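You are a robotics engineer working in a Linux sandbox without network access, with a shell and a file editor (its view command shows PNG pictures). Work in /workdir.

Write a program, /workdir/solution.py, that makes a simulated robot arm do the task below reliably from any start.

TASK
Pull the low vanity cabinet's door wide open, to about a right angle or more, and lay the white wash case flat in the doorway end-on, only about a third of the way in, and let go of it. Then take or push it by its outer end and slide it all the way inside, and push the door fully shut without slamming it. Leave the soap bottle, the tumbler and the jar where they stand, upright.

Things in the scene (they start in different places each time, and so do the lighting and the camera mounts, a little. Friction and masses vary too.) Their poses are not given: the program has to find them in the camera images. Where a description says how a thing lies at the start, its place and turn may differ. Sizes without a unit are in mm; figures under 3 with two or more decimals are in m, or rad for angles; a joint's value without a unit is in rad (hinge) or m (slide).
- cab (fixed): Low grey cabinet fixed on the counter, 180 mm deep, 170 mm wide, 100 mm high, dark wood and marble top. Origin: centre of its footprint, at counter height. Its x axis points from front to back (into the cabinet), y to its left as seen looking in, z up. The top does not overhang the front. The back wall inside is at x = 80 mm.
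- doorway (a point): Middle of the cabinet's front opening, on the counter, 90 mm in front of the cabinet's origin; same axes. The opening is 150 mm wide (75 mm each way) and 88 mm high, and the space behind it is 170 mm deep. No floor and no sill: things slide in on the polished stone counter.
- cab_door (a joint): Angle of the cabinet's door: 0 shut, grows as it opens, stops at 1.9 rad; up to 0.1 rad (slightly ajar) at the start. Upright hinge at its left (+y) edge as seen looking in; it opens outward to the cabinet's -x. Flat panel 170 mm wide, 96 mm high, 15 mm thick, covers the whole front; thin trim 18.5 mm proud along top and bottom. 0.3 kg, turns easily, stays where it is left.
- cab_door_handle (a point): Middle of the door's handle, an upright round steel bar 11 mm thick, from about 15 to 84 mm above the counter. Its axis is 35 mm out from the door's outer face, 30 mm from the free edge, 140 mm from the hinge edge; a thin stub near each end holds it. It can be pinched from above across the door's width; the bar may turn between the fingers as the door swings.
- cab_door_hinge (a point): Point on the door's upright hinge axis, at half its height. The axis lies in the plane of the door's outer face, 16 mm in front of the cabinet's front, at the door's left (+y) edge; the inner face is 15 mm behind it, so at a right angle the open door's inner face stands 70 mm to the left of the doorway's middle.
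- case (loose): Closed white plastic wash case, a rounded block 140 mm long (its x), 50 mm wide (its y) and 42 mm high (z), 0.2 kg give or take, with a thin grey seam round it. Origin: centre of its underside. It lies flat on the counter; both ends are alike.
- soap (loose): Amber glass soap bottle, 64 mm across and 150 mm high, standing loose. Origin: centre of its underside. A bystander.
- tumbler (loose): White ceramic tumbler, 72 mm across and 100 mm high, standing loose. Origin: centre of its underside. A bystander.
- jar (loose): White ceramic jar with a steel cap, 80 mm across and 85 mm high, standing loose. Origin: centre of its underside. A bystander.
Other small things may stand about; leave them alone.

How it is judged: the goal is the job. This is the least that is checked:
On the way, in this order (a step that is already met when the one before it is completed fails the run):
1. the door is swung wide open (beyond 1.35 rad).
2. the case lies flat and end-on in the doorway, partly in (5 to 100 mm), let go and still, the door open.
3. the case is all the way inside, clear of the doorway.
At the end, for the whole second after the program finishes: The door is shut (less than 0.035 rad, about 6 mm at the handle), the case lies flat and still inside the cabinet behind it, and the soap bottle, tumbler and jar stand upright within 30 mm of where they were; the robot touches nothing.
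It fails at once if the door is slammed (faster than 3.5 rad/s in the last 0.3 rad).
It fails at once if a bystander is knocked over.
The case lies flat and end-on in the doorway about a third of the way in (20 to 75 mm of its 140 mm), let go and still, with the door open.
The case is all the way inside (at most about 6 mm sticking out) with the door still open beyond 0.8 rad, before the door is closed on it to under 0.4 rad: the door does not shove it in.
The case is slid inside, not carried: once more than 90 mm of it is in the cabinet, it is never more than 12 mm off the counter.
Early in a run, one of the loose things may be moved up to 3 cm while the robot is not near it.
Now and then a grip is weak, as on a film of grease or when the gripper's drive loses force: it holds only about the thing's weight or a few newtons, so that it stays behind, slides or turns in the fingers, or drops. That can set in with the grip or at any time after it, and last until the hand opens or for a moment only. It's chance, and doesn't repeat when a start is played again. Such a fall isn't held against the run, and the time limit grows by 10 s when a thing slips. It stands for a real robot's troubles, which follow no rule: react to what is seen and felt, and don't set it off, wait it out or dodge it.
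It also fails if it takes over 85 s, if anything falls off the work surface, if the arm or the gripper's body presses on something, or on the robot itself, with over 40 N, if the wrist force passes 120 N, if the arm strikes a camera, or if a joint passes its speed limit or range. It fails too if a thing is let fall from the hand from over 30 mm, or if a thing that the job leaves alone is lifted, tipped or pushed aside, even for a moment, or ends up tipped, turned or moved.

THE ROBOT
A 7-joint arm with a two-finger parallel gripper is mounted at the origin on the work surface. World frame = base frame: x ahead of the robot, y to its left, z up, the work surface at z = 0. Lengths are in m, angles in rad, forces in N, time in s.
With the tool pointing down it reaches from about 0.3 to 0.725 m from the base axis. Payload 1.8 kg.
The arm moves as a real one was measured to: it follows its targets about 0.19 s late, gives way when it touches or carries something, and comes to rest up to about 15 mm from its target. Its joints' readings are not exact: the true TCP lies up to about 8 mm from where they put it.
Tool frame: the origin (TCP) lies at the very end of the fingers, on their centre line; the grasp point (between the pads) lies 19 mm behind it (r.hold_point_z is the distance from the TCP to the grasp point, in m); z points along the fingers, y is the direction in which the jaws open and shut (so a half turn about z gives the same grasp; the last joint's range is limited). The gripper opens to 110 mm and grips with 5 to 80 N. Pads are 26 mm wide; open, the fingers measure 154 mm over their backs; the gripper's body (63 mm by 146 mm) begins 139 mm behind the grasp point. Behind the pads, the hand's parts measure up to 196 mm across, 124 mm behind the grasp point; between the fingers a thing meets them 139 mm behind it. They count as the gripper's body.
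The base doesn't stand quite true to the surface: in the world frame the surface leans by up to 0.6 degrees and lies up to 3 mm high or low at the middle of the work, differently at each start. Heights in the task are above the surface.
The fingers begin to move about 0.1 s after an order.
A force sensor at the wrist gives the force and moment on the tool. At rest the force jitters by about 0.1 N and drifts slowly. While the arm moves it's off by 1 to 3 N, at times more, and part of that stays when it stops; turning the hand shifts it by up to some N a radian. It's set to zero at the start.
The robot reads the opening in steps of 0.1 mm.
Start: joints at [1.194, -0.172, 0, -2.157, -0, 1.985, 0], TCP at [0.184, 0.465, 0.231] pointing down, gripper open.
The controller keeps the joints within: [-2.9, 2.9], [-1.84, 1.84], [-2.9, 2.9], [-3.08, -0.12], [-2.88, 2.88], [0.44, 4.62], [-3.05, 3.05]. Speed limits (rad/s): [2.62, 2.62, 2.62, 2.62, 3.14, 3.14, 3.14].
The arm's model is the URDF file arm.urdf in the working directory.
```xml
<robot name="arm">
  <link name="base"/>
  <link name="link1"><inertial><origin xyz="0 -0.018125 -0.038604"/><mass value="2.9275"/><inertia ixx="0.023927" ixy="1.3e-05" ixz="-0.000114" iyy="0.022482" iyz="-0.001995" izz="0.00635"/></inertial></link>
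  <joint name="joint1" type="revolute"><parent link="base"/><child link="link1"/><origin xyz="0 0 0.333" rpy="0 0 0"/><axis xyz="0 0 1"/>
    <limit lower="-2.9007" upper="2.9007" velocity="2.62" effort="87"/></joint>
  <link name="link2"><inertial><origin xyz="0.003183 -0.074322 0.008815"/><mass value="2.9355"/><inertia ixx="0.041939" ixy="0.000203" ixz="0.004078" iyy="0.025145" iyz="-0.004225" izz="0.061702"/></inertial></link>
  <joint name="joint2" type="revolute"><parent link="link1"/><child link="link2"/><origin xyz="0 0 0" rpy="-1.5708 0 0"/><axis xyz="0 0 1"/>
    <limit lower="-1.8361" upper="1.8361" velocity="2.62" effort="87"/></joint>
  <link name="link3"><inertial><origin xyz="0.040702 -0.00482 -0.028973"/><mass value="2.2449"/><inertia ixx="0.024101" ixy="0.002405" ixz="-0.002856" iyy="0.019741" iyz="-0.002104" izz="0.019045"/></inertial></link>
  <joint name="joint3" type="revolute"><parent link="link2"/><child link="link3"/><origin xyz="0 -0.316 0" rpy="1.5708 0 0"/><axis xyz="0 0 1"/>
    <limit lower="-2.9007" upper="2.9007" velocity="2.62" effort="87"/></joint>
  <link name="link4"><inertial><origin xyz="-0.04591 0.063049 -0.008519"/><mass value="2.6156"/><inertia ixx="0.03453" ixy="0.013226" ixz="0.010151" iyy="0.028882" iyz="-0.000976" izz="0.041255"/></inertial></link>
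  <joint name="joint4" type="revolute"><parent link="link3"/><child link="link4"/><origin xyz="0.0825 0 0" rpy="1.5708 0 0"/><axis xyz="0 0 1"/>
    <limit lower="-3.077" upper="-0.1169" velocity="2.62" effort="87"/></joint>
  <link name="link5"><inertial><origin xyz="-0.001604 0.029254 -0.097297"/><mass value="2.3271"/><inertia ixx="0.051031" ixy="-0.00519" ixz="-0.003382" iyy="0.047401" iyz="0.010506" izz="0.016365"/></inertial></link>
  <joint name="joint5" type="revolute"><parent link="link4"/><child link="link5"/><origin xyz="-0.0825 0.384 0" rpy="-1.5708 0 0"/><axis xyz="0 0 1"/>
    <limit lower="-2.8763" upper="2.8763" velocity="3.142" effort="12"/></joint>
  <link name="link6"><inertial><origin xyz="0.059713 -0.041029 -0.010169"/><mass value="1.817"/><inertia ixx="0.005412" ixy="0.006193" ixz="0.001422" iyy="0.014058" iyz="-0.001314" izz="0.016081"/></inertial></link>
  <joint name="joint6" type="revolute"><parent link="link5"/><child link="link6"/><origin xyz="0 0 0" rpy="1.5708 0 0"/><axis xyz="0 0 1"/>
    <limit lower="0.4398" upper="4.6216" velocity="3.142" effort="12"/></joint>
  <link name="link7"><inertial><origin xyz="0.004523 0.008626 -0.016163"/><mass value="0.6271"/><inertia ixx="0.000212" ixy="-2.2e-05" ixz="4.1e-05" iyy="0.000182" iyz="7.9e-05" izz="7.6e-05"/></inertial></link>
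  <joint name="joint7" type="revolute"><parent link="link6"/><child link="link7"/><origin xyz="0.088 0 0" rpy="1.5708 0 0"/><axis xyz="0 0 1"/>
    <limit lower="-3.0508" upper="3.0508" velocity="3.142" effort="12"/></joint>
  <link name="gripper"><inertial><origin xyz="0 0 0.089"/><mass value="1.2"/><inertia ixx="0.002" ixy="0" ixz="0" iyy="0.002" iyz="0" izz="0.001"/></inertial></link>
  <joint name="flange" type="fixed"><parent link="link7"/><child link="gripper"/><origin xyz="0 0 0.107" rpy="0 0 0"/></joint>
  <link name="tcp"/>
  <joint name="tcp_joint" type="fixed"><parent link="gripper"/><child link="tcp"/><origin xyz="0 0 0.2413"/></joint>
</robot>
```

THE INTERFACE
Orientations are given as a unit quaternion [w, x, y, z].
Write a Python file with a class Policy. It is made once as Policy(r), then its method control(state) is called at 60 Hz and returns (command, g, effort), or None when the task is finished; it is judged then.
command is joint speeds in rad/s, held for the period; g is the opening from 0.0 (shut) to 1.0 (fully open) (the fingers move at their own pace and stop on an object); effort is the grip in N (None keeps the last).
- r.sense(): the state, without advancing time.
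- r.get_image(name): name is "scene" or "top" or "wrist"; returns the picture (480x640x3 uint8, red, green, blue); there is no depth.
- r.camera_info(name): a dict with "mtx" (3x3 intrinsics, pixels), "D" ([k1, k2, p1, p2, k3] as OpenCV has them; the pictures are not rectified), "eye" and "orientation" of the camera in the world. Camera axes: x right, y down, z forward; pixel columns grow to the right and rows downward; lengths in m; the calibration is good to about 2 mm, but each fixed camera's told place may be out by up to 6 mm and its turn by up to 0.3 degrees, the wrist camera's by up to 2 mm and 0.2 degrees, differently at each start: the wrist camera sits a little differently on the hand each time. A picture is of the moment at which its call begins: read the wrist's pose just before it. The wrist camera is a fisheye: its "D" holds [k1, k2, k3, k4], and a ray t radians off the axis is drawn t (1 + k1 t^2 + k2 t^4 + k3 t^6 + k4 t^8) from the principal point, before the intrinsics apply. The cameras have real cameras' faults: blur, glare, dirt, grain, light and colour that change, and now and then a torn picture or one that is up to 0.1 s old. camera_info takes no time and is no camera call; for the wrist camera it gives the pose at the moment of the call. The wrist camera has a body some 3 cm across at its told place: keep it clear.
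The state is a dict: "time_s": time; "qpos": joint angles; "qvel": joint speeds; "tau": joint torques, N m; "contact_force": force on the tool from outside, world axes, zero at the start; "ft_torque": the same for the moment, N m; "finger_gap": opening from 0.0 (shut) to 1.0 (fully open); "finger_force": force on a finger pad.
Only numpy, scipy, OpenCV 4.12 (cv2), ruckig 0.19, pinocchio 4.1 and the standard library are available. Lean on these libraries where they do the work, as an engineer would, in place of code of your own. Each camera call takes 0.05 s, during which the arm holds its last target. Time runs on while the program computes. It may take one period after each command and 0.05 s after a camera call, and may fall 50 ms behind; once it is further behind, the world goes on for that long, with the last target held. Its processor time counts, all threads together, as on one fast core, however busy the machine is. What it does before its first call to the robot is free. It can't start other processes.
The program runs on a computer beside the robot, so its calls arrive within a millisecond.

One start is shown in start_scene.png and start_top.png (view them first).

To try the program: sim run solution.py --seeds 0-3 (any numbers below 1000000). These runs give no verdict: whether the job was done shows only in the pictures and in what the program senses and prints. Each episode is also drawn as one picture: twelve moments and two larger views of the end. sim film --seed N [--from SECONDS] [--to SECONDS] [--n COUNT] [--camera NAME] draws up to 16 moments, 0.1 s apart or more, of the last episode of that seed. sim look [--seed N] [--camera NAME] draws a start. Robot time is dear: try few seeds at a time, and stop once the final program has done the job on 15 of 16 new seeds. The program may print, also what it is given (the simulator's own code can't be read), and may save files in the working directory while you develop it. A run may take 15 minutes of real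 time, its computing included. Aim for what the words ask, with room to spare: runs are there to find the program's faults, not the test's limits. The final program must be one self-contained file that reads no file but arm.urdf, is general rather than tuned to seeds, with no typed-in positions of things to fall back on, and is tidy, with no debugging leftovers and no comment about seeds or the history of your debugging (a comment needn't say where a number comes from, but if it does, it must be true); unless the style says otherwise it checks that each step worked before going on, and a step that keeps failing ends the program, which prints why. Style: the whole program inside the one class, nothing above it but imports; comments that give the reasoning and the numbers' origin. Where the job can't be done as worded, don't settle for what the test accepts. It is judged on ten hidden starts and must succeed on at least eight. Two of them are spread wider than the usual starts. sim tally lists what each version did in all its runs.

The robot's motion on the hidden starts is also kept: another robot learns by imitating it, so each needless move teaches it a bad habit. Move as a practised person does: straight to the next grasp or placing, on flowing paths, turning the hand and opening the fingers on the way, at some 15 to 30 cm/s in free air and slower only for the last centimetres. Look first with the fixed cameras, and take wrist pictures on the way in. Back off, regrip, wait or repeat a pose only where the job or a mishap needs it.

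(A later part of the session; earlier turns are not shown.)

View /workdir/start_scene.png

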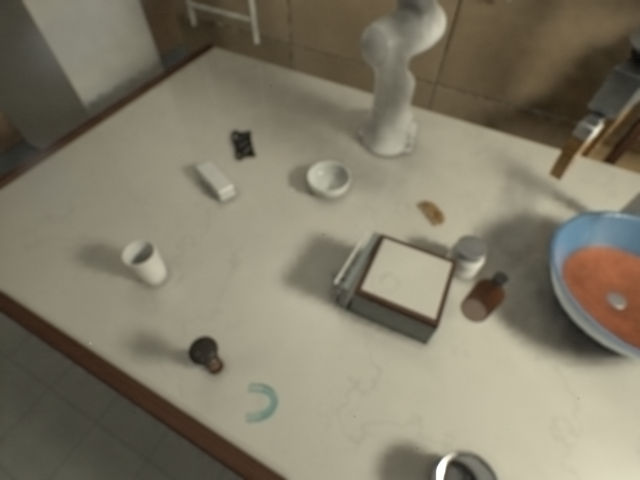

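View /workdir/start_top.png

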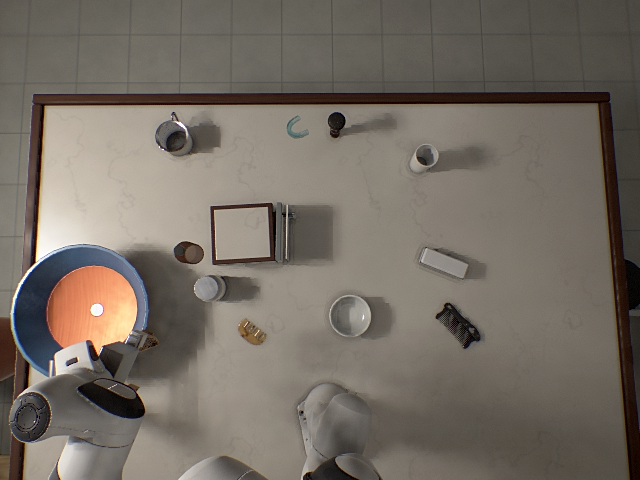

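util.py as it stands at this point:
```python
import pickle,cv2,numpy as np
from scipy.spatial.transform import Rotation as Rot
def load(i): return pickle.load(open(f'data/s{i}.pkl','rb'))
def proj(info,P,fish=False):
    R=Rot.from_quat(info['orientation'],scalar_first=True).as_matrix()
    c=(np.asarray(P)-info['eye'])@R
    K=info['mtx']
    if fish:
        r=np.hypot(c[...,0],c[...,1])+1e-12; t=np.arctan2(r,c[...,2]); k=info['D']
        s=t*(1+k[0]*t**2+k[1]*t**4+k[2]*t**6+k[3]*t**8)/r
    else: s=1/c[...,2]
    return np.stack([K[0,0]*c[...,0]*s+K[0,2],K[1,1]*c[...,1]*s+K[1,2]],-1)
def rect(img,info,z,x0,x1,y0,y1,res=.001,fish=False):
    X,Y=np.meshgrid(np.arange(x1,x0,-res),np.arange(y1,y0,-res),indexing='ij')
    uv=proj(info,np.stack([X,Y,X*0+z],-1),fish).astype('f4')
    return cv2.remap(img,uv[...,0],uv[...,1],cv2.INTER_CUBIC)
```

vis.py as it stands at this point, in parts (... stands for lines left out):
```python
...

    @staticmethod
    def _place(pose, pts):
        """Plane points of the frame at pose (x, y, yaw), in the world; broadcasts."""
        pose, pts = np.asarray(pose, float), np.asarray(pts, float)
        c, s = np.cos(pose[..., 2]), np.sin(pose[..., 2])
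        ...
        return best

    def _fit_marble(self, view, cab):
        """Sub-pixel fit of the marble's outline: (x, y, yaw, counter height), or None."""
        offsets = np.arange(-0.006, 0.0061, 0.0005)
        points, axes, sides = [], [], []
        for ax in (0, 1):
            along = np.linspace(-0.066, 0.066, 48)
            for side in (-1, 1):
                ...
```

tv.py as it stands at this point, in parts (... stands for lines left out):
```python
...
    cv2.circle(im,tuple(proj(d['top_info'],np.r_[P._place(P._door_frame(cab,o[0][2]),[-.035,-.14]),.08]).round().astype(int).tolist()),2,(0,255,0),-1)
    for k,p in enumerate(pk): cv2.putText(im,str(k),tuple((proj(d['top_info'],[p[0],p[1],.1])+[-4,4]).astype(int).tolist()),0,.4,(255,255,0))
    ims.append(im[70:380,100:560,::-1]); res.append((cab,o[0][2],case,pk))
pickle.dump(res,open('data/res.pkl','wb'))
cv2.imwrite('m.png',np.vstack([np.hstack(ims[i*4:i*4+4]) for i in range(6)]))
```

```bash
cd /workdir; cat > solution.py <<'E'
import cv2
import numpy as np
import pinocchio as pin
from scipy.optimize import least_squares
from scipy.spatial.transform import Rotation


class Policy:
    """Open the vanity cabinet, lay the wash case in its doorway, push it in, shut the door.

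    The job is a generator that yields once a control period. It leads a "carrot" pose
    along straight legs; a moving average rounds these into one flowing path, which a
    joint servo follows. A step that sees or feels trouble raises RuntimeError; the hand
    then gets clear, looks again and retries.

    A hand pose is (x, y, z, yaw, tilt): the wrist camera is on the side that yaw points
    to, and with positive tilt the fingertips lead that way. A thing's pose is (x, y, yaw).
    The top camera gives first estimates. The wrist camera corrects them on the way in: its
    pose comes from the joint readings, so it shares their error, which then cancels.
    """

    DT = 1 / 60
    TRIES = 4

    # Sizes from the task; the marble's size and the trim's height were measured in wrist pictures.
    CAB_TOP = 0.100
    CAB_HALF = (0.090, 0.085)
    MARBLE_HALF = (0.0795, 0.0745)
    HINGE = (-0.106, 0.085)
    HANDLE = (-0.035, -0.140)       # in the door's frame
    TRIM_PROUD, TRIM_TOP = 0.0185, 0.089
    CASE_HALF = (0.070, 0.025)
    CASE_TOP = 0.040                # the outline shows on the rounded edge, just under 42 mm
    TUMBLER_RADIUS, TUMBLER_TOP = 0.036, 0.100
    PAD_HALF, FINGER_THICK, MAX_GAP = 0.013, 0.022, 0.110

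    DOOR_OPEN = 1.68    # past square, which gives the fingers room, and well short of the 1.9 stop
    LAID_DEPTH = 0.047  # a third of the case
    LAID_SIDE = -0.006  # a little away from the open door
    HOME_DEPTH = 0.014  # the outer end, midway in the 30 mm that the cabinet has to spare

    # Leaning the hand back keeps the fingers off what overhangs their tips. At the handle it
    # widens the 3.5 mm between pad and trim to 8 mm; when the case is home it leaves the
    # fingers about 15 mm short of the cabinet's top.
    HANDLE_TILT, CASE_TILT = 0.30, 0.42
    CASE_GRIP_Z = 0.017  # tips clear of the counter despite some 5 mm of doubt about its height
    CARRY_LIFT = 0.016   # so low that a case that slips out just lands flat
    OVER_Z = 0.130       # clears the cabinet, its door and the tumbler

    FAST, NEAR, SLOW = 0.28, 0.14, 0.05  # m/s: free air, closing in, last centimetres
    TURN_RATE, TILT_RATE = 1.5, 0.8      # rad/s
    BUMP_FORCE = 25.0                    # N; far above the sensor's wander of a few N

    # A test move showed a lag of about 0.18 s, and friction holding the joints 0.01 to 0.02 rad
    # short of their targets. About half of that is fed forward; feedback removes the rest.
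    LAG = 0.18
    FRICTION = np.array([0.005, 0.005, 0.004, 0.006, 0.011, 0.012, 0.012])

    def __init__(self, r):
        cv2.setNumThreads(1)
        self.r = r
        self.model = pin.buildModelFromUrdf("arm.urdf")
        self.data = self.model.createData()
        self.tcp = self.model.getFrameId("tcp")
        window = np.hanning(29)[1:-1]  # 0.45 s: a start to FAST stays near 1.2 m/s^2
        self.window = window / window.sum()
        self.rng = np.random.default_rng(0)
        self.gap, self.effort = self.MAX_GAP, 20.0
        self.floor = 0.0  # the counter's height as the joint readings have it
        self.cab = self.door = self.case = self.tumbler = None
        self.cab_fixed = self.holding = False
        self.last_look = -1.0
        self.clock = None
        self.job = self._job()

    def control(self, state):
        self.state = state
        if self.clock is None:
            self.clock = state["time_s"]
            self.target = state["qpos"].copy()
            self._halt()
        # Camera calls take time, so the path may have to advance by several periods.
        while self.clock < self.state["time_s"] + self.DT / 2:
            try:
                next(self.job)
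            except StopIteration:
                return None
            self._advance_path()
            self.state = self.r.sense()
            self.clock = max(self.clock + self.DT, self.state["time_s"] - 0.1)
        return self._servo(), self.gap / self.MAX_GAP, self.effort

    # ------------------------------------------------------------------ the job

    def _job(self):
        steps = (("finding the things", self._survey),
                 ("clearing the door's swing", self._clear_swing),
                 ("opening the door", self._open_door),
                 ("laying the case in the doorway", self._lay_case),
                 ("pushing the case in", self._push_case),
                 ("shutting the door", self._shut_door))
        for name, step in steps:
            for _ in range(self.TRIES):
                try:
                    yield from step()
                    break
                except RuntimeError as trouble:
                    print(f"{self.state['time_s']:.1f} s, {name}: {trouble}")
                    yield from self._get_clear()
            else:
                print(f"Stopped: {name} failed {self.TRIES} times.")
                return
        print("Done: the case is inside and the door is shut.")

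    def _survey(self):
        yield
        view = self._look("top", frames=3)
        self._find_cabinet(view)
        self._find_case(view)
        self._find_tumbler(view)

    def _clear_swing(self):
        """If the opening door would sweep the case along, first set the case down further out."""
        yield from self._refind_case()
        swing = np.vstack([self._door_discs(a) for a in np.arange(self.door, self.DOOR_OPEN, 0.08)])
        if self._room(self.case, self._case_box(), swing) > 0.004:
            return
        grasp = yield from self._pick_case()
        spots = self._place(self.cab, self._grid(np.arange(-0.44, -0.2, 0.01), np.arange(-0.12, 0.12, 0.01)))
        spots = np.c_[spots.reshape(-1, 2), np.full(spots[..., 0].size, self._end_on(self.cab[2], self.case[2]))]
        # Room for the hand as well, since it must take the case again beside the open door.
        obstacles = np.vstack([swing, self._obstacles()])
        room = np.minimum(self._room(spots, self._case_box(), obstacles),
                          self._room(spots, self._finger_box(*grasp), obstacles))
        way = sum(np.linalg.norm(spots[:, :2] - end[:2], axis=1) for end in (self.case, self.cab))
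        yield from self._carry_case(spots[np.argmax(np.minimum(room, 0.025) - 0.05 * way)], grasp)
        yield from self._rise()

    def _open_door(self):
        def at_handle(back, angle=None):
            # The pads' middle meets the bar 14 mm under its top, 2 mm out, away from the trim.
            frame = self._door_frame(self.door if angle is None else angle)
            pose = self._pose(frame, self.HANDLE[0] - 0.002, self.HANDLE[1], 0.070, self.HANDLE_TILT)
            return self._backed(pose, back - self.r.hold_point_z)

        fixes = []

        def look():
            if self._look_due() and np.linalg.norm(self._hand()[:3] - at_handle(0.115)[:3]) < 0.06:
                self._fix_cabinet(fixes)

        self.gap = 0.045
        yield from self._travel(at_handle(0.16))
        yield from self._go([lambda: at_handle(0.065)], self.NEAR, look)
        yield from self._look_until(look, fixes, 3, "the wrist camera does not find the cabinet")
        yield from self._go([lambda: at_handle(0.02)], 0.10, look)
        yield from self._go([at_handle(0)], self.SLOW)
        yield from self._grip(0.011, 25.0, "the fingers missed the handle")

        def held():
            if self._opening() < 0.005:
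                self.door = self._door_angle_at_hand()
                raise RuntimeError("the handle slipped out")

        arc = [at_handle(0, angle) for angle in np.linspace(self.door, self.DOOR_OPEN, 30)]
        yield from self._go(arc, 0.16, held)
        yield from self._wait(0.35, held)
        self.door = self.DOOR_OPEN
        yield from self._release(0.045)

        fixes.clear()
        up = at_handle(0.085)

        def check():
            if self._look_due():
                self._fix_cabinet(fixes)

        yield from self._go([up], 0.20, check)
        yield from self._look_until(check, fixes, 2, "the wrist camera does not find the door")
        if self.door < 1.52:
            raise RuntimeError(f"the door is open only {self.door:.2f} rad")

    def _lay_case(self):
        yield from self._refind_case()
        grasp = yield from self._pick_case()
        middle = -self.CAB_HALF[0] + self.LAID_DEPTH - self.CASE_HALF[0]
        goal = np.r_[self._place(self.cab, (middle, self.LAID_SIDE)), self._end_on(self.cab[2], self.case[2])]
        yield from self._carry_case(goal, grasp)

        # Draw the open fingers back along the case; that also brings its outer end into view.
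        fixes = []
        end = self._place(self.case, (-self.CASE_HALF[0], 0))

        def look():
            if self._look_due() and self._local(self.cab, self._hand()[:2])[0] < self._local(self.cab, end)[0] + 0.04:
                self._fix_case(fixes, hidden=1)

        yield from self._go([self._behind_case(0.016)], self.NEAR, look)
        yield from self._look_until(look, fixes, 2, "the case is not in the doorway")
        x, y = self._local(self.cab, self.case[:2])
        depth = x + self.CASE_HALF[0] + self.CAB_HALF[0]
        skew = self.case[2] - self._end_on(self.cab[2], self.case[2])
        if not (0.027 < depth < 0.070 and abs(y) < 0.030 and abs(skew) < 0.15):
            raise RuntimeError(f"the case lies {1000 * depth:.0f} mm in, {1000 * y:.0f} mm aside, {skew:.2f} rad askew")

    def _push_case(self):
        if self._hand()[2] > self.floor + self.CASE_TOP:  # only after a failed try
            yield from self._refind_case()
            behind = self._behind_case(0.016)
            self.gap = 0.022
            yield from self._travel(np.r_[behind[:2] - 0.03 * self._heading(behind), self.floor + self.OVER_Z, behind[3:]])
            yield from self._go([behind], self.NEAR)
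        # Two fingertips 22 mm apart steer the case straight, and no grip is there to fail.
        yield from self._wait(0.2)
        self.gap = 0.022
        yield from self._wait(0.2)
        side = np.clip(self._local(self.cab, self.case[:2])[1], -0.02, 0.015)
        tip = -self.CAB_HALF[0] + self.HOME_DEPTH - self.PAD_HALF * np.cos(self.CASE_TILT)
        blocked = self._force_watch(self._heading(self.cab, 3), 12.0)
        yield from self._go([self._behind_case(-0.004)], 0.07)
        for short, speed in ((0.015, 0.12), (0, self.SLOW)):
            goal = self._pose(self.cab, tip - short, side, self.CASE_GRIP_Z, self.CASE_TILT)
            if (yield from self._go([goal], speed, blocked)):
                self._halt()
                break
        else:
            yield from self._settle(blocked)
        self.case = np.r_[self._place(self.cab, (self.HOME_DEPTH - 0.02, side)), self.cab[2]]

        self.gap = 0.0
        yield from self._go([self._pose(self.cab, -0.125, side, 0.05, self.CASE_TILT)], 0.18)
        yield from self._go([self._pose(self.cab, -0.170, 0.015, self.OVER_Z, self.HANDLE_TILT)], 0.22)
        self._check_case_inside()

    def _shut_door(self):
        def at_door(angle, off, height=0.066):
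            # The shut fingers push the top trim, 45 mm inward of the handle, without turning.
            xy = self._place(self._door_frame(angle), (-self.TRIM_PROUD - self.PAD_HALF - off, -0.095))
            return np.r_[xy, self.floor + height, self.cab[2], self.HANDLE_TILT]

        self.gap = 0.0
        yield from self._travel(at_door(self.door, 0.022, self.OVER_Z - 0.005))
        yield from self._go([at_door(self.door, 0.022)], 0.18)
        # The door turns at about 1.3 rad/s, and at 0.3 rad/s for the last bit.
        if self.door > 0.25:
            yield from self._go([at_door(a, 0) for a in np.linspace(self.door - 0.05, 0.2, 25)], 0.13)
        yield from self._go([at_door(min(self.door, 0.06), 0)], 0.07)
        shut = self._force_watch(self._heading(self.cab, 3), 5.0)
        if not (yield from self._go([at_door(0, -0.012)], 0.025, shut)):
            yield from self._settle(shut)
        self._halt()
        self.door = 0.0

        fixes = []

        def look():
            if self._look_due() and self._hand()[2] > self.floor + 0.085:
                self._fix_cabinet(fixes)

        yield from self._go([at_door(0, 0.015, 0.072), at_door(0, 0.035, self.OVER_Z)], self.NEAR)
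        yield from self._look_until(look, fixes, 2, "the wrist camera does not find the door")
        if self.door > 0.022:
            raise RuntimeError(f"the door is still open {self.door:.3f} rad")
        yield from self._settle()

    def _get_clear(self):
        """After trouble: stop, put down whatever is held, and rise above things."""
        self._halt()
        if self.holding:
            yield from self._set_down(self._hand())
        if self._hand()[2] < self.floor + 0.1 and self.gap == 0 and self.state["finger_force"] > 1:
            yield from self._release(self._opening() + 0.025)
        yield from self._rise()
        yield from self._settle()

    # ------------------------------------------------------------------ handling the case

    def _refind_case(self):
        """If the case was lost, take the arm out of the top camera's way and look for it."""
        if self.case is None:
            yield from self._travel(self._pose(self.cab, -0.04, 0, 0.22, 0))
            yield from self._settle()
            view = self._look("top", frames=3)
            self._find_case(view)
            self._find_tumbler(view)

    def _pick_case(self):
        """Take the case across its width; returns the grasp (offset, gap, tilt)."""
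        self._find_tumbler(self._look("top"), near=self.tumbler)
        # The ends are alike. Joint 7 stands near (bearing - yaw), which must stay in its range.
        yaw = self._end_on(self.case[2], self.cab[2])
        bearing = np.arctan2(self.case[1], self.case[0])
        self.case[2] = yaw - np.pi if yaw - bearing > 3.1 else yaw
        grasp = self._choose_grasp()
        fixes = []

        def at_case(lift):
            return self._pose(self.case, grasp[0], 0, self.CASE_GRIP_Z + lift, grasp[2])

        def look():
            hand = self._hand()
            if self._look_due() and np.linalg.norm(hand[:2] - self.case[:2]) < 0.07 and abs(hand[3] - self.case[2]) < 0.4:
                self._fix_case(fixes)

        self.gap = 0.084
        yield from self._travel(at_case(self.OVER_Z - self.CASE_GRIP_Z), look)
        yield from self._look_until(look, fixes, 1, "the case is not where it was seen")
        grasp = self._choose_grasp()
        self.gap = grasp[1]
        yield from self._go([lambda: at_case(0.05)], self.NEAR, look)
        yield from self._look_until(look, fixes, 3, "the case is not where it was seen")
        yield from self._go([at_case(0.015)], 0.11)
        yield from self._go([at_case(0)], self.SLOW)
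        yield from self._grip(2 * self.CASE_HALF[1], 30.0, "the fingers missed the case")
        self.holding = True
        return grasp

    def _choose_grasp(self):
        """The middle of the case, unless something stands in the fingers' way there."""
        inside = self._local(self.cab, self.case[:2])[0] > -self.CAB_HALF[0] - 0.01
        options = [(offset, gap, tilt) for offset in ((-0.04,) if inside else (0, -0.02, 0.012, -0.04))
                   for gap in (0.078, 0.066) for tilt in (self.CASE_TILT, 0.2)]
        obstacles = self._obstacles()
        return max(options, key=lambda o: min(self._room(self.case, self._finger_box(*o), obstacles), 0.012))

    def _carry_case(self, goal, grasp):
        """Carry the held case to goal, set it down and let go."""
        offset, gap, tilt = grasp

        def hand(case, lift):
            return self._pose(case, offset, 0, self.CASE_GRIP_Z + lift, tilt)

        def held():
            if self._opening() < 0.036:
                self.holding, self.case = False, None
                raise RuntimeError("the case slipped out")
            pose = self._hand()
            self.case = np.r_[pose[:2] - offset * self._heading(pose), pose[3]]

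        route = self._low_route(goal, grasp)
        if route is None:
            # Hemmed in: go over the top, and come down with the case clear of the cabinet's front.
            clear = np.r_[goal[:2] - (self.LAID_DEPTH + 0.015) * self._heading(self.cab), goal[2]]
            path = [hand(self.case, self.OVER_Z), hand(clear, self.OVER_Z), hand(clear, self.CARRY_LIFT)]
        else:
            path = [hand(self.case, 0.6 * self.CARRY_LIFT)] + [hand(p, self.CARRY_LIFT) for p in route[1:-1]]
        yield from self._go(path, 0.19, held)
        yield from self._go([hand(goal, 0.6 * self.CARRY_LIFT)], 0.10, held)
        yield from self._set_down(hand(goal, 0), gap)
        self.case = goal.copy()

    def _set_down(self, pose, gap=0.078):
        """Lower the case at pose until the counter bears it, and let go."""
        pose = np.r_[pose[:2], self.floor + self.CASE_GRIP_Z, pose[3:]]
        if self.carrot[2] > pose[2] + 0.02:
            yield from self._go([pose + [0, 0, 0.015, 0, 0]], 0.10)
        landed = self._force_watch(np.array([0, 0, -1.0]), 5.0)
        if not (yield from self._go([pose - [0, 0, 0.004, 0, 0]], 0.04, landed)):
            yield from self._settle(landed)
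        self._halt()
        self.holding = False
        yield from self._release(gap)

    def _behind_case(self, clear):
        """The pushing pose, with the fingertips that far behind the case's outer end."""
        case = np.r_[self.case[:2], self._end_on(self.case[2], self.cab[2])]
        pose = self._pose(case, -self.CASE_HALF[0] - self.PAD_HALF - clear, 0, self.CASE_GRIP_Z, self.CASE_TILT)
        pose[3] = self.cab[2]
        return pose

    # ------------------------------------------------------------------ room to move

    def _door_discs(self, angle):
        """The door with its trim and handle, seen from above, as discs (x, y, radius)."""
        centres = [(-0.002, y) for y in np.linspace(-0.010, -0.158, 8)] + [self.HANDLE]
        return np.c_[self._place(self._door_frame(angle), centres), [0.018] * 8 + [0.006]]

    def _obstacles(self):
        walls = self._place(self.cab, self._grid(np.linspace(-0.084, 0.084, 8), (-0.08, 0.08)).reshape(-1, 2))
        discs = [np.c_[walls, np.full(len(walls), 0.007)], self._door_discs(self.door)]
        if self.tumbler is not None:
            # 6 mm more, as the top camera and the arm disagree by about that.
            discs.append([np.r_[self.tumbler, self.TUMBLER_RADIUS + 0.006]])
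        return np.vstack(discs)

    def _case_box(self):
        return (0.0, *self.CASE_HALF)

    def _finger_box(self, offset, gap, tilt):
        """What the fingers cover below the cabinet's top, as (centre x, half length, half width)."""
        lean = (self.CAB_TOP - self.CASE_GRIP_Z) * np.tan(tilt) / 2
        return offset - lean, self.PAD_HALF + lean, gap / 2 + 0.8 * self.FINGER_THICK

    @staticmethod
    def _room(poses, box, discs):
        """Least distance from a box, placed at each of poses, to the discs."""
        poses = np.asarray(poses)[..., None, :]
        dx, dy = discs[:, 0] - poses[..., 0], discs[:, 1] - poses[..., 1]
        c, s = np.cos(poses[..., 2]), np.sin(poses[..., 2])
        x, y = np.abs(c * dx + s * dy - box[0]) - box[1], np.abs(c * dy - s * dx) - box[2]
        outside = np.sqrt(np.maximum(x, 0) ** 2 + np.maximum(y, 0) ** 2)
        return (outside + np.minimum(np.maximum(x, y), 0) - discs[:, 2]).min(-1)

    def _low_route(self, goal, grasp):
        """Case poses along a short Bezier curve to goal that keeps clear of things, or None.

        The two inner control points are found by the cross-entropy method.
        """
        start, obstacles = self.case, self._obstacles()
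        boxes = self._case_box(), self._finger_box(grasp[0], 2 * self.CASE_HALF[1], grasp[2])
        t = np.linspace(0, 1, 20)[:, None]
        basis = np.hstack([(1 - t) ** 3, 3 * t * (1 - t) ** 2, 3 * t * t * (1 - t), t ** 3])
        mean = np.linspace(start, goal, 4)
        spread = np.outer([0, 1, 1, 0], [0.12, 0.12, 0.5])
        for _ in range(6):
            controls = mean + spread * self.rng.standard_normal((120, 4, 3))
            controls[0] = mean
            routes = basis @ controls
            room = np.minimum(*(self._room(routes, box, obstacles) for box in boxes))
            length = np.linalg.norm(np.diff(routes, axis=1) * [1, 1, 0.08], axis=2).sum(1)
            order = np.argsort(length + 300 * (np.maximum(0.032 - room, 0) ** 2).sum(1))
            mean, spread = controls[order[:12]].mean(0), controls[order[:12]].std(0) * 1.2
        room = room[order[0]]
        # The ends are where they are; on the way 12 mm covers the rounding of the path.
        return routes[order[0]] if room.min() >= min(0.012, room[0] - 0.001, room[-1] - 0.001) else None

    # ------------------------------------------------------------------ motion

    def _go(self, goals, speed, each=None):
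        """Lead the carrot through goals (poses, or functions that give one as estimates change).

        each is called once a period; if it returns True the move ends early, returning True.
        """
        left = self.DT
        for goal in goals:
            while True:
                step = (goal() if callable(goal) else goal) - self.carrot
                need = max(np.linalg.norm(step[:3]) / speed, abs(step[3]) / self.TURN_RATE, abs(step[4]) / self.TILT_RATE)
                if need <= left:
                    self.carrot, left = self.carrot + step, left - need
                    break
                self.carrot, left = self.carrot + step * left / need, self.DT
                if (yield from self._wait(self.DT, each)):
                    return True
        return False

    def _wait(self, seconds, each=None):
        for _ in range(round(seconds / self.DT)):
            yield
            force = np.linalg.norm(self.state["contact_force"])
            if force > self.bump_limit:
                raise RuntimeError(f"the hand met {force:.0f} N")
            if each is not None and each():
                return True
        return False

    def _settle(self, each=None, tolerance=0.0015):
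        """Wait until the hand has caught up with the carrot, at most 0.9 s."""
        def arrived():
            return (each is not None and each()) or np.linalg.norm(self._hand()[:3] - self.carrot[:3]) < tolerance
        yield from self._wait(0.9, arrived)

    def _rise(self):
        """Up to OVER_Z, along the fingers, as they came in."""
        short = self.floor + self.OVER_Z - self.carrot[2]
        if short > 0.01:
            # Under the cabinet's top or the door's trim the way out is slanted; elsewhere straight up.
            near = self.cab is not None and self._room(self.carrot[[0, 1, 3]], (0, 0.02, 0.02), self._obstacles()[:25]) < 0.06
            top = self._backed(self.carrot, short / np.cos(self.carrot[4])) if near else self.carrot + [0, 0, short, 0, 0]
            yield from self._go([top], 0.2)

    def _travel(self, goal, each=None):
        yield from self._rise()
        yield from self._go([goal], self.FAST, each)

    def _grip(self, width, effort, complaint):
        """Close as the hand arrives, and check that something of that width is held."""
        yield from self._settle(tolerance=0.003)
        self.gap, self.effort = 0.0, effort
        yield from self._wait(0.2)
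        widths = []

        def closed():
            widths.append(self._opening())
            return len(widths) > 4 and widths[-5] - widths[-1] < 0.0005

        yield from self._wait(1.0, closed)
        if abs(widths[-1] - width) > 0.006:
            raise RuntimeError(f"{complaint} (opening {1000 * widths[-1]:.0f} mm)")

    def _release(self, gap):
        self.gap = gap
        yield from self._wait(0.6, lambda: self._opening() > gap - 0.012)

    def _force_watch(self, direction, limit):
        """A test for resistance along direction, counted from now, as the sensor's zero wanders."""
        zero = self.state["contact_force"].copy()
        return lambda: (zero - self.state["contact_force"]) @ direction > limit

    def _halt(self):
        """Drop the rest of the path and stay where the hand is."""
        self.carrot = self._hand()
        self.trail = np.tile(self.carrot, (len(self.window), 1))
        self.q_ref = self._solve_ik(self.state["qpos"], self.carrot)
        self.v_ref, self.a_ref, self.integral = np.zeros((3, 7))
        # Whatever presses on the hand now must not stop it from getting away.
        self.bump_limit = max(self.BUMP_FORCE, np.linalg.norm(self.state["contact_force"]) + 15)

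    def _advance_path(self):
        self.trail = np.vstack([self.trail[1:], self.carrot])
        q = self._solve_ik(self.q_ref, self.window @ self.trail)
        v = (q - self.q_ref) / self.DT
        self.a_ref += 0.5 * ((v - self.v_ref) / self.DT - self.a_ref)
        self.q_ref, self.v_ref = q, v
        if np.linalg.norm(self.state["contact_force"]) < 10:
            self.bump_limit = self.BUMP_FORCE

    def _servo(self):
        """Joint speeds that put the arm's own target where it must be for the arm to follow q_ref."""
        error = self.q_ref - self.state["qpos"]
        self.integral = np.clip(self.integral + 4.0 * self.DT * np.clip(error, -0.005, 0.005), -0.02, 0.02)
        wanted = (self.q_ref + self.LAG * self.v_ref + 0.015 * self.a_ref + self.FRICTION * np.tanh(self.v_ref / 0.02)
                  + 1.5 * error + 0.08 * (self.v_ref - self.state["qvel"]) + self.integral)
        wanted = np.clip(wanted, self.model.lowerPositionLimit + 0.02, self.model.upperPositionLimit - 0.02)
        limit = 0.85 * self.model.velocityLimit
        command = np.clip((wanted - self.target) / self.DT, -limit, limit)
        self.target += command * self.DT
        return command

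    def _solve_ik(self, q, pose):
        """Damped least squares from q. The spare freedom keeps the elbow up and joint 7 off its stops."""
        rot = pin.rpy.rpyToMatrix(np.pi, -pose[4], pose[3])
        drift = np.zeros(7)
        drift[2] = -0.01 * q[2]
        drift[6] = 0.06 * (np.clip(q[6], -2.65, 2.65) - q[6])
        for _ in range(3):
            frame = self._frame(q)
            jac = pin.computeFrameJacobian(self.model, self.data, q, self.tcp, pin.LOCAL_WORLD_ALIGNED)
            error = np.r_[pose[:3] - frame.translation, pin.log3(rot @ frame.rotation.T)]
            q = q + drift + jac.T @ np.linalg.solve(jac @ jac.T + 1e-4 * np.eye(6), error - jac @ drift)
            drift = np.zeros(7)
        return q

    def _frame(self, q):
        pin.framesForwardKinematics(self.model, self.data, q)
        return self.data.oMf[self.tcp].copy()

    def _hand(self):
        frame = self._frame(self.state["qpos"])
        _, pitch, yaw = pin.rpy.matrixToRpy(frame.rotation)
        bearing = self.state["qpos"][0] - self.state["qpos"][6]  # picks the right turn of yaw
        return np.r_[frame.translation, bearing + (yaw - bearing + np.pi) % (2 * np.pi) - np.pi, -pitch]

    def _opening(self):
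        return self.state["finger_gap"] * self.MAX_GAP

    # ------------------------------------------------------------------ geometry

    @staticmethod
    def _place(pose, points):
        """Plane points of the frame at pose (x, y, yaw), in the world; broadcasts."""
        points = np.asarray(points)
        c, s = np.cos(pose[..., 2]), np.sin(pose[..., 2])
        x, y = points[..., 0], points[..., 1]
        return np.stack([pose[..., 0] + c * x - s * y, pose[..., 1] + s * x + c * y], -1)

    @staticmethod
    def _local(pose, points):
        """The inverse of _place."""
        c, s = np.cos(pose[2]), np.sin(pose[2])
        return (points - pose[:2]) @ np.array([[c, -s], [s, c]])

    @staticmethod
    def _grid(xs, ys):
        return np.dstack(np.meshgrid(xs, ys, indexing="ij"))

    @staticmethod
    def _heading(pose, size=2):
        yaw = pose[2] if len(pose) == 3 else pose[3]
        return np.array([np.cos(yaw), np.sin(yaw), 0])[:size]

    @staticmethod
    def _end_on(yaw, near):
        """yaw, give or take half turns, as close to near as can be."""
        return near + (yaw - near + np.pi / 2) % np.pi - np.pi / 2

    def _pose(self, frame, x, y, height, tilt):
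        """The hand pose at a point of a thing's frame, facing along that frame's x."""
        return np.r_[self._place(frame, (x, y)), self.floor + height, frame[2], tilt]

    def _backed(self, pose, distance):
        """pose, drawn back along the fingers."""
        return pose + distance * np.r_[-np.sin(pose[4]) * self._heading(pose), np.cos(pose[4]), 0, 0]

    def _door_frame(self, angle, cab=None):
        """Origin at the hinge; it has the cabinet's axes when shut, and turns clockwise as it opens."""
        cab = self.cab if cab is None else cab
        return np.r_[self._place(cab, self.HINGE), cab[2] - angle]

    def _door_angle_at_hand(self):
        return self.cab[2] - self._hand()[3]

    # ------------------------------------------------------------------ finding things

    def _find_cabinet(self, view):
        """Match the dark frame round the marble; the door tells which side is the front."""
        boxes = ((self.MARBLE_HALF, 1), (self.CAB_HALF, -1))
        rough, _ = self._match(view, np.array([0.5, 0, 0]), self.CAB_TOP, boxes, 0.45, np.arange(-0.8, 0.8, 0.06), 0.004)
        options = []
        for quarter in (-2, -1, 0, 1):
            cab, score = self._match(view, rough + [0, 0, quarter * np.pi / 2], self.CAB_TOP, boxes, 0.012,
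                                     np.arange(-0.05, 0.051, 0.01), 0.001)
            angle, door_score = self._match_door(view, cab, np.arange(0, 0.15, 0.005))
            options.append((score * door_score, cab, angle))
        score, cab, angle = max(options, key=lambda option: option[0])
        if score < 0.5:
            raise RuntimeError("the top camera does not find the cabinet")
        self.cab, self.door = cab, angle

    def _find_case(self, view):
        boxes = ((self.CASE_HALF, 0),)
        rough, score = self._match(view, np.array([0.5, 0, 0]), self.CASE_TOP, boxes, 0.5, np.arange(-1.57, 1.57, 0.07), 0.003)
        if score < 0.35:
            raise RuntimeError("the top camera does not find the case")
        self.case, _ = self._match(view, rough, self.CASE_TOP, boxes, 0.008, np.arange(-0.06, 0.061, 0.02), 0.001)

    def _find_tumbler(self, view, near=None):
        """The best rim before the cabinet's front, where the hand works low; near limits the search."""
        centre, span = (self._place(self.cab, (-0.40, -0.03)), 0.25) if near is None else (near, 0.04)
        res, frame = 0.002, np.r_[centre, self.cab[2]]
        m = round(span / res)
        edges = self._edges(view, frame, self.TUMBLER_TOP, m + 20, res, signed=False)[..., :2]
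        angles = np.arange(48) * np.pi / 24
        score = 0
        for a in angles:
            i, j = (20 + round((self.TUMBLER_RADIUS - 0.001) * f(a) / res) for f in (np.cos, np.sin))
            score = score + edges[i:i + 2 * m + 1, j:j + 2 * m + 1] @ np.float32([np.cos(2 * a), np.sin(2 * a)])
        _, top, _, (j, i) = cv2.minMaxLoc(score / len(angles))
        if top > (0.45 if near is None else 0.55):
            self.tumbler = self._place(frame, ((i - m) * res, (j - m) * res))

    def _look_due(self):
        return self.state["time_s"] > self.last_look + 0.13

    def _look_until(self, look, fixes, count, complaint):
        """Go on looking until there are count fixes; mostly they were got on the way."""
        if len(fixes) < count and not (yield from self._wait(1.5, lambda: look() or len(fixes) >= count)):
            if "case" in complaint:
                self.case = None
            raise RuntimeError(complaint)

    def _fix_cabinet(self, fixes):
        """Correct cabinet, counter height and door from a wrist picture.

        The median of the last three fixes outvotes a torn or stale picture.
        """
        view, cab, floor = self._look("wrist"), self.cab, self.floor
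        if self.door < 0.5:  # beyond that the camera faces away from the cabinet
            rough, _ = self._match(view, cab, self.CAB_TOP, ((self.MARBLE_HALF, 1), (self.CAB_HALF, -1)), 0.03,
                                   np.arange(-0.06, 0.061, 0.03), 0.002)
            fit = self._fit_marble(view, rough)
            if fit is not None:
                cab, floor, self.cab_fixed = fit[:3], fit[3], True
            elif not self.cab_fixed or self.door < 0.15:
                return
        view["floor"] = floor
        angles = np.arange(max(self.door - 0.6, -0.02), min(self.door + 0.3, 1.92), 0.005)
        angle, score = self._match_door(view, cab, angles)
        if score > 0.6:
            fixes.append(np.r_[cab, floor, angle])
            fix = np.median(fixes[-3:], axis=0)
            self.cab, self.floor, self.door = fix[:3], fix[3], fix[4]

    def _fix_case(self, fixes, hidden=0):
        view, boxes = self._look("wrist"), ((self.CASE_HALF, 0),)
        rough, _ = self._match(view, self.case, self.CASE_TOP, boxes, 0.05, np.arange(-0.35, 0.36, 0.05), 0.002)
        case, score = self._match(view, rough, self.CASE_TOP, boxes, 0.004, np.arange(-0.04, 0.041, 0.02), 0.001)
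        if score > 0.3:
            fixes.append(case)
            self.case = np.median(fixes[-3:], axis=0)

    def _check_case_inside(self):
        self._look("wrist")

    # ------------------------------------------------------------------ pictures

    def _look(self, name, frames=1):
        """A view: the camera's calibration and its log brightness, NaN where the hand is in the way."""
        self.state = self.r.sense()
        self.last_look = self.state["time_s"]
        view = dict(self.r.camera_info(name), fisheye=name == "wrist", floor=self.floor)
        view["rot"] = Rotation.from_quat(view["orientation"], scalar_first=True).as_matrix()
        greys = [cv2.cvtColor(self.r.get_image(name), cv2.COLOR_RGB2GRAY) for _ in range(frames)]
        grey = (np.median(greys, axis=0) if frames > 1 else greys[0]).astype(np.float32)
        # Logs make contrast the same in any light; the offset calms the grain in the dark.
        view["grey"] = cv2.log(grey + (0.08 * float(grey.mean()) + 1))
        if name == "wrist":
            mask = np.zeros(grey.shape, np.uint8)
            mask[422:] = 1  # the gripper's body fills the picture from about row 432 down
            frame, half = self._frame(self.state["qpos"]), self._opening() / 2
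            for side in (-1, 1):
                corners = np.array([(x, side * (half + out), -up) for x in (-self.PAD_HALF, self.PAD_HALF)
                                    for out, up in ((0, 0), (0.004, 0), (0, 0.14), (0.026, 0.08), (0.05, 0.12))])
                u, v = self._project(view, corners @ frame.rotation.T + frame.translation)
                hull = cv2.convexHull(np.c_[u, v].astype(np.int32))
                cv2.fillConvexPoly(mask, hull, 1)
                cv2.polylines(mask, [hull], True, 1, 12)
            view["grey"][mask > 0] = np.nan
        return view

    @staticmethod
    def _project(view, points):
        cam = (points - view["eye"]) @ view["rot"]
        x, y, z = cam[..., 0], cam[..., 1], np.maximum(cam[..., 2], 1e-3)
        k, mtx = view["D"], view["mtx"]
        if view["fisheye"]:
            r = np.hypot(x, y) + 1e-9
            t = np.minimum(np.arctan2(r, z), 0.9)  # 0.9 rad is already outside the picture
            t2 = t * t
            scale = t * (1 + t2 * (k[0] + t2 * (k[1] + t2 * (k[2] + t2 * k[3])))) / r
        else:
            r2 = (x * x + y * y) / (z * z)
            scale = (1 + r2 * (k[0] + r2 * (k[1] + r2 * k[4]))) / z
        return np.float32(mtx[0, 0] * x * scale + mtx[0, 2]), np.float32(mtx[1, 1] * y * scale + mtx[1, 2])

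    def _sample(self, view, xy, height):
        """Log brightness at a 2-D array of points at one height; NaN where they cannot be seen."""
        points = np.dstack([xy, np.full(xy.shape[:2], view["floor"] + height)])
        values = cv2.remap(view["grey"], *self._project(view, points), cv2.INTER_LINEAR, borderValue=np.nan)
        if height < self.CAB_TOP / 2:  # low things are hidden by the cabinet's top
            eye = view["eye"]
            share = (self.CAB_TOP - height) / (eye[2] - view["floor"] - height)
            over = np.abs(self._local(self.cab, xy + share * (eye[:2] - xy)))
            values[(over[..., 0] < self.CAB_HALF[0] + 0.004) & (over[..., 1] < self.CAB_HALF[1] + 0.004)] = np.nan
        return values

    def _edges(self, view, frame, height, n, res, signed):
        """An edge map of the plane at height, 2n + 1 cells square, in frame's axes.

        Signed: the gradient's direction. Unsigned, for white things on the white counter: the
        doubled angle, which is the same for light and dark edges, and a third layer that marks
        what is not blank. Strength saturates, so that shape counts rather than contrast.
        """
        axis = np.arange(-n, n + 1) * res
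        flat = self._sample(view, self._place(frame, self._grid(axis, axis)), height)
        gx, gy = np.nan_to_num(np.gradient(cv2.GaussianBlur(flat, (5, 5), 0.7), np.float32(res / 0.002)))
        if signed:
            return np.dstack([gx, gy]) / (np.hypot(gx, gy) + 0.1)[..., None]
        tensor = cv2.GaussianBlur(np.dstack([gx * gx - gy * gy, 2 * gx * gy, gx * gx + gy * gy]), (0, 0), 0.0015 / res)
        return tensor / (tensor[..., 2:] + np.float32([0.02, 0.02, 0.05]) ** 2)

    def _match(self, view, pose, height, boxes, span, turns, res):
        """Best pose, within span and turns of pose, of concentric rectangles, and its score (0 to 1).

        A box is (half sizes, sign): 1 if lighter inside, -1 if darker, 0 if either, but blank
        inside. The score is the geometric mean over the sides, so all of them have to show.
        """
        signed = boxes[0][1] != 0
        m = round(span / res)
        n = m + int(np.max([half for half, _ in boxes]) / res) + 2
        big = int(n * min(1.42, 1.02 + np.abs(turns).max()))
        edges = self._edges(view, pose, height, big, res, signed)
        best = (pose, 0.0)

        def around(layer, i=0, j=0):
            return layer[n + i - m:n + i + m + 1, n + j - m:n + j + m + 1]

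        for turn in turns:
            c, s = np.cos(turn), np.sin(turn)
            warp = np.array([[c, s, big - n * (c + s)], [-s, c, big - n * (c - s)]])
            turned = cv2.warpAffine(edges, warp, (2 * n + 1,) * 2, flags=cv2.INTER_LINEAR | cv2.WARP_INVERSE_MAP)
            if signed:
                across = turned @ np.float32([c, s]), turned @ np.float32([-s, c])
            else:
                doubled = turned @ np.float32([c * c - s * s, 2 * c * s, 0])
                across = doubled, -doubled
            logs = []
            for half, sign in boxes:
                for ax in (0, 1):
                    # A long side counts as two halves.
                    shifts = (-1, 1) if half[1 - ax] > 0.05 else (0,)
                    reach = int(0.9 * half[1 - ax] / len(shifts) / res)
                    line = cv2.blur(across[ax], (2 * reach + 1, 1) if ax == 0 else (1, 2 * reach + 1))
                    for side in (-1, 1):
                        edge = np.log(np.maximum(line * (-side * sign if signed else 1), 0) + 0.1)
                        for shift in shifts:
                            at = (round(side * half[ax] / res), shift * reach)
                            logs.append(around(edge, *(at[::-1] if ax else at)))
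            score = np.exp(sum(logs) / len(logs))
            if not signed:
                inner = [2 * int((h - 0.014) / res) + 1 for h in boxes[0][0]]
                score *= 1 - around(cv2.blur(turned[..., 2], inner[::-1]))
            _, top, _, (j, i) = cv2.minMaxLoc(score)
            if top > best[1]:
                frame = pose + [0, 0, turn]
                best = np.r_[self._place(frame, ((i - m) * res, (j - m) * res)), frame[2]], top
        return best

    def _fit_marble(self, view, cab):
        """Sub-pixel fit of the marble's outline: (x, y, yaw, counter height), or None.

        The height follows from the marble's apparent width.
        """
        offsets = np.arange(-0.006, 0.0061, 0.0005)
        along = np.linspace(-0.066, 0.066, 48)
        points, edges = [], []
        for ax in (0, 1):
            for side in (-1, 1):
                grid = self._grid(side * (self.MARBLE_HALF[ax] + offsets), along)
                strip = np.exp(self._sample(view, self._place(cab, grid[..., ::-1] if ax else grid), self.CAB_TOP))
                for profile, middle in zip(strip.reshape(-1, 8, 6).mean(2).T, along.reshape(8, 6).mean(1)):
                    if np.isnan(profile).any() or profile[:5].mean() < 1.25 * profile.min():
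                        continue
                    fall = np.maximum(-np.gradient(profile), 0) ** 3
                    edge = side * (self.MARBLE_HALF[ax] + fall @ offsets / fall.sum())
                    points.append((middle, edge) if ax else (edge, middle))
                    edges.append((ax, side))
        if min(edges.count(edge) for edge in ((0, -1), (1, -1), (1, 1))) < 2:
            return None
        axes, sides = np.array(edges).T
        eye = view["eye"]
        rays = (self._place(cab, points) - eye[:2]) / (eye[2] - view["floor"] - self.CAB_TOP)

        def misfit(p):
            local = self._local(p, eye[:2] + rays * (eye[2] - p[3] - self.CAB_TOP))
            return local[np.arange(len(axes)), axes] - sides * np.take(self.MARBLE_HALF, axes)

        fit = least_squares(misfit, np.r_[cab, view["floor"]], loss="soft_l1", f_scale=0.0005, max_nfev=12)
        return fit.x if np.median(np.abs(fit.fun)) < 0.001 and abs(fit.x[3]) < 0.02 else None

    def _match_door(self, view, cab, angles):
        """The angle at which the white trim and the panel's top edges show best, and its score."""
        frames = np.array([self._door_frame(angle, cab) for angle in angles])[:, None]
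        along = np.linspace(-0.160, -0.030, 24)

        def line(x, height):
            return self._sample(view, self._place(frames, np.c_[np.full(24, x), along]), height)

        def strength(contrast):
            return np.sqrt(np.maximum(np.nan_to_num(contrast).reshape(-1, 4, 6).mean(2), 0)).mean(1)

        trim = line(-0.0165, self.TRIM_TOP)
        score = sum(strength(trim - line(x, self.TRIM_TOP)) for x in (-0.0115, -0.0225))
        for face in (0.0, 0.015):
            step = line(face + 0.002, 0.098) - line(face - 0.002, 0.098)
            score += 0.5 * (strength(step) + strength(-step))
        return angles[np.argmax(score)], score.max()
E
cat > dbg_tail.py <<'E'


import pickle, os, time
_P = Policy
class Policy(_P):
    def __init__(s, r):
        s.LOG=[]; s.VIEWS=[]; s.EV=[]
        class R:
            hold_point_z=r.hold_point_z
            sense=staticmethod(r.sense); camera_info=staticmethod(r.camera_info)
            @staticmethod
            def get_image(n):
                st=r.sense(); info=r.camera_info(n); im=r.get_image(n)
                s.VIEWS.append(dict(name=n,st=st,info=info,img=im,step=s.stepname,cab=s.cab,door=s.door,floor=s.floor,case=None if s.case is None else s.case.copy())); return im
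        s.stepname=''
        _P.__init__(s,R)
    def ev(s,*a): s.EV.append('%.2f '%s.state['time_s']+' '.join(str(np.round(x,4)) if not isinstance(x,str) and x is not None else str(x) for x in a))
    def control(s,st):
        try: out=_P.control(s,st)
        except Exception:
            import traceback; traceback.print_exc(); out=None
        s.LOG.append(np.r_[st['time_s'],s._hand(),s.window@s.trail,st['contact_force'],st['finger_gap']*.11,st['finger_force'],st['qpos'],s.q_ref])
        if out is None:
            fn='data/r_%d.pkl'%(time.time()*1e3%1e10); pickle.dump((np.array(s.LOG),s.VIEWS,s.EV),open(fn,'wb')); print(fn)
        return out
    def _fix_cabinet(s,f):
        n=len(f); _P._fix_cabinet(s,f); s.ev('cab',f[-1] if len(f)>n else None,'z',s._hand()[2],'sc',s.dsc)
    def _match_door(s,*a):
        o=_P._match_door(s,*a); s.dsc=o[1]; return o
    def _match(s,*a,**k):
        o=_P._match(s,*a,**k); s.msc=o[1]; return o
    def _fix_case(s,f,*a,**k):
        n=len(f); _P._fix_case(s,f,*a,**k); s.ev('case',f[-1] if len(f)>n else None,s._local(s.cab,s.case[:2]),'z',s._hand()[2],'sc',s.msc)
    def _find_tumbler(s,*a,**k):
        _P._find_tumbler(s,*a,**k); s.ev('tumbler',s.tumbler,'cab',s.cab,s.door,'case',s.case)
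    def _low_route(s,g,gr):
        o=_P._low_route(s,g,gr); s.ev('route',gr,None if o is None else s._room(o,s._case_box(),s._obstacles()).min()); return o
def _wrap(n):
    f=getattr(_P,n)
    def g(s,*a,**k):
        s.ev('>>',n); s.stepname=n if n not in('_grip','_release') else s.stepname
        return (yield from f(s,*a,**k))
    setattr(Policy,n,g)
for n in '_open_door _pick_case _carry_case _push_case _shut_door _get_clear _grip _release _set_down'.split(): _wrap(n)
E
cat > go.sh <<'E'
#!/bin/bash
cat solution.py dbg_tail.py $2 > dev.py; sim run dev.py --seeds $1 > run.log 2>&1
python3 - <<'P'
import re,os
t=open('run.log').read()
for blk in re.split(r'(?=^seed \d+:)',t,flags=re.M):
    m=re.match(r'seed (\d+):',blk); f=re.search(r'data/r_\S+',blk)
    if m and f: os.rename(f[0],f'data/run{m[1]}.pkl')
print(re.sub(r' *data/r_\S+\n|  printed:\n| \(forces smoothed.*?\)','',t))
P
E
chmod +x go.sh
cat > tv.py <<'E'
from util import *
from solution import Policy
np.set_printoptions(precision=3,suppress=True,linewidth=200)
class R:
    hold_point_z=.0189
    def __init__(s,d): s.d=d; s.k=0
    def sense(s): return s.d['state']
    def camera_info(s,n): return s.d[n+'_info']
    def get_image(s,n): s.k+=1; return s.d[n][s.k%2]
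res=pickle.load(open('data/res.pkl','rb'))
for i in range(24):
    P=Policy(R(load(i))); v=P._look('top',2); P._find_cabinet(v); P._find_case(v); P._find_tumbler(v)
    a=(np.array([.5,0,0]),.04,((P.CASE_HALF,0),),.5,np.arange(-1.57,1.57,.07),.003)
    s=P._match(v,*a)[1]
    u=proj(v,np.r_[P.case[:2],.04]).astype(int); cv2.circle(v['grey'],tuple(u.tolist()),32,np.nan,-1)
    p2,s2=P._match(v,*a)
    sw=np.vstack([P._door_discs(a) for a in np.arange(P.door,1.68,.08)])
    print(i,P.cab,P.case,'%.2f %.2f'%(s,s2),p2,P.tumbler,P._local(P.cab,P.tumbler),'swing %.3f tumb %.3f'%(P._room(P.case,P._case_box(),sw),P._room(np.r_[P.tumbler,0],(0,0,0),sw)-.036))
E
python3 tv.py
```

```text
0 [0.674 0.193 1.401] [ 0.524 -0.185 -1.32 ] 0.90 0.45 [ 0.737 -0.326 -1.5  ] [ 0.716 -0.214] [-0.394 -0.11 ] swing 0.042 tumb 0.136
1 [0.602 0.129 1.831] [ 0.501 -0.325  1.09 ] 0.70 0.67 [ 0.986 -0.009 -1.57 ] [ 0.744 -0.27 ] [-0.422 -0.034] swing 0.102 tumb 0.126
2 [0.651 0.245 1.441] [ 0.527 -0.308  0.81 ] 0.97 0.45 [ 0.908 -0.13  -1.36 ] [ 0.747 -0.284] [-0.512 -0.164] swing 0.216 tumb 0.264
3 [0.64  0.12  1.671] [ 0.488 -0.261  1.44 ] 0.79 0.44 [ 0.907 -0.132 -1.29 ] [ 0.722 -0.218] [-0.344 -0.048] swing 0.049 tumb 0.061
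4 [0.573 0.187 1.431] [ 0.484 -0.17  -1.24 ] 0.86 0.57 [ 0.989 -0.021 -1.57 ] [ 0.75  -0.216] [-0.374 -0.232] swing 0.014 tumb 0.203
5 [0.555 0.09  1.521] [ 0.385 -0.224  0.65 ] 0.97 0.47 [ 0.65  -0.315  1.09 ] [ 0.701 -0.236] [-0.318 -0.162] swing -0.003 tumb 0.114
6 [0.573 0.142 1.581] [ 0.521 -0.393 -1.47 ] 0.61 0.36 [ 0.032 -0.03   0.95 ] [ 0.723 -0.238] [-0.382 -0.146] swing 0.183 tumb 0.148
7 [0.624 0.217 1.511] [ 0.534 -0.275 -1.22 ] 0.86 0.48 [ 0.905  0.399 -1.5  ] [ 0.727 -0.3  ] [-0.51  -0.134] swing 0.141 tumb 0.248
8 [0.595 0.252 1.751] [ 0.463 -0.354  0.76 ] 0.92 0.49 [ 0.902 -0.138 -1.57 ] [ 0.659 -0.255] [-0.51   0.028] swing 0.251 tumb 0.196
9 [0.639 0.231 1.751] [ 0.605 -0.259  0.95 ] 0.94 0.42 [ 0.829 -0.113  1.37 ] [ 0.737 -0.196] [-0.438 -0.02 ] swing 0.128 tumb 0.136
10 [0.604 0.192 1.471] [ 0.413 -0.347  1.16 ] 0.93 0.48 [ 0.908 -0.128 -1.36 ] [ 0.696 -0.247] [-0.428 -0.136] swing 0.204 tumb 0.179
11 [0.485 0.274 1.411] [ 0.482 -0.299 -0.94 ] 0.87 0.45 [ 0.021  0.038 -0.66 ] [ 0.671 -0.322] [-0.558 -0.278] swing 0.242 tumb 0.368
12 [0.667 0.156 1.491] [ 0.507 -0.2   -1.17 ] 0.87 0.49 [ 0.652 -0.332  0.81 ] [ 0.726 -0.256] [-0.406 -0.092] swing 0.037 tumb 0.137
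13 [0.551 0.151 1.511] [ 0.445 -0.279 -1.06 ] 0.95 0.37 [ 0.04  0.03 -0.8 ] [ 0.669 -0.217] [-0.36 -0.14] swing 0.081 tumb 0.127
14 [0.55  0.058 1.791] [ 0.392 -0.367  1.25 ] 0.95 0.38 [ 0.546 -0.109  0.04 ] [ 0.737 -0.252] [-0.344 -0.114] swing 0.095 tumb 0.098
15 [0.566 0.287 1.431] [ 0.524 -0.321  1.32 ] 0.78 0.57 [ 0.995 -0.069 -1.57 ] [ 0.7  -0.35] [-0.612 -0.222] swing 0.268 tumb 0.380
16 [0.659 0.188 1.561] [ 0.411 -0.211  0.69 ] 0.89 0.44 [ 0.53   0.171 -1.57 ] [ 0.731 -0.215] [-0.402 -0.076] swing 0.111 tumb 0.125
17 [0.645 0.088 1.571] [ 0.456 -0.391  1.42 ] 0.88 0.41 [ 0.944 -0.012 -1.57 ] [ 0.733 -0.234] [-0.322 -0.088] swing 0.143 tumb 0.065
18 [0.635 0.216 1.431] [ 0.419 -0.321  1.18 ] 0.82 0.41 [-0.048 -0.079 -0.45 ] [ 0.694 -0.261] [-0.464 -0.124] swing 0.213 tumb 0.203
19 [0.648 0.239 1.451] [ 0.521 -0.17   1.14 ] 0.96 0.55 [ 1.001  0.066 -1.57 ] [ 0.74  -0.248] [-0.472 -0.15 ] swing 0.064 tumb 0.223
20 [0.515 0.143 1.641] [ 0.396 -0.272  1.41 ] 0.77 0.42 [ 0.907 -0.132 -1.29 ] [ 0.709 -0.355] [-0.51  -0.158] swing 0.062 tumb 0.259
21 [0.638 0.211 1.431] [ 0.591 -0.333 -1.38 ] 0.80 0.43 [-0.067 -0.018 -0.52 ] [ 0.73  -0.212] [-0.406 -0.15 ] swing 0.207 tumb 0.169
22 [0.585 0.055 1.691] [ 0.532 -0.192  0.81 ] 0.89 0.39 [ 0.947 -0.021 -1.57 ] [ 0.713 -0.284] [-0.352 -0.086] swing -0.043 tumb 0.088
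23 [0.66  0.276 1.451] [ 0.603 -0.277 -1.13 ] 0.88 0.53 [ 0.234 -0.385  0.74 ] [ 0.728 -0.278] [-0.542 -0.134] swing 0.210 tumb 0.276
```

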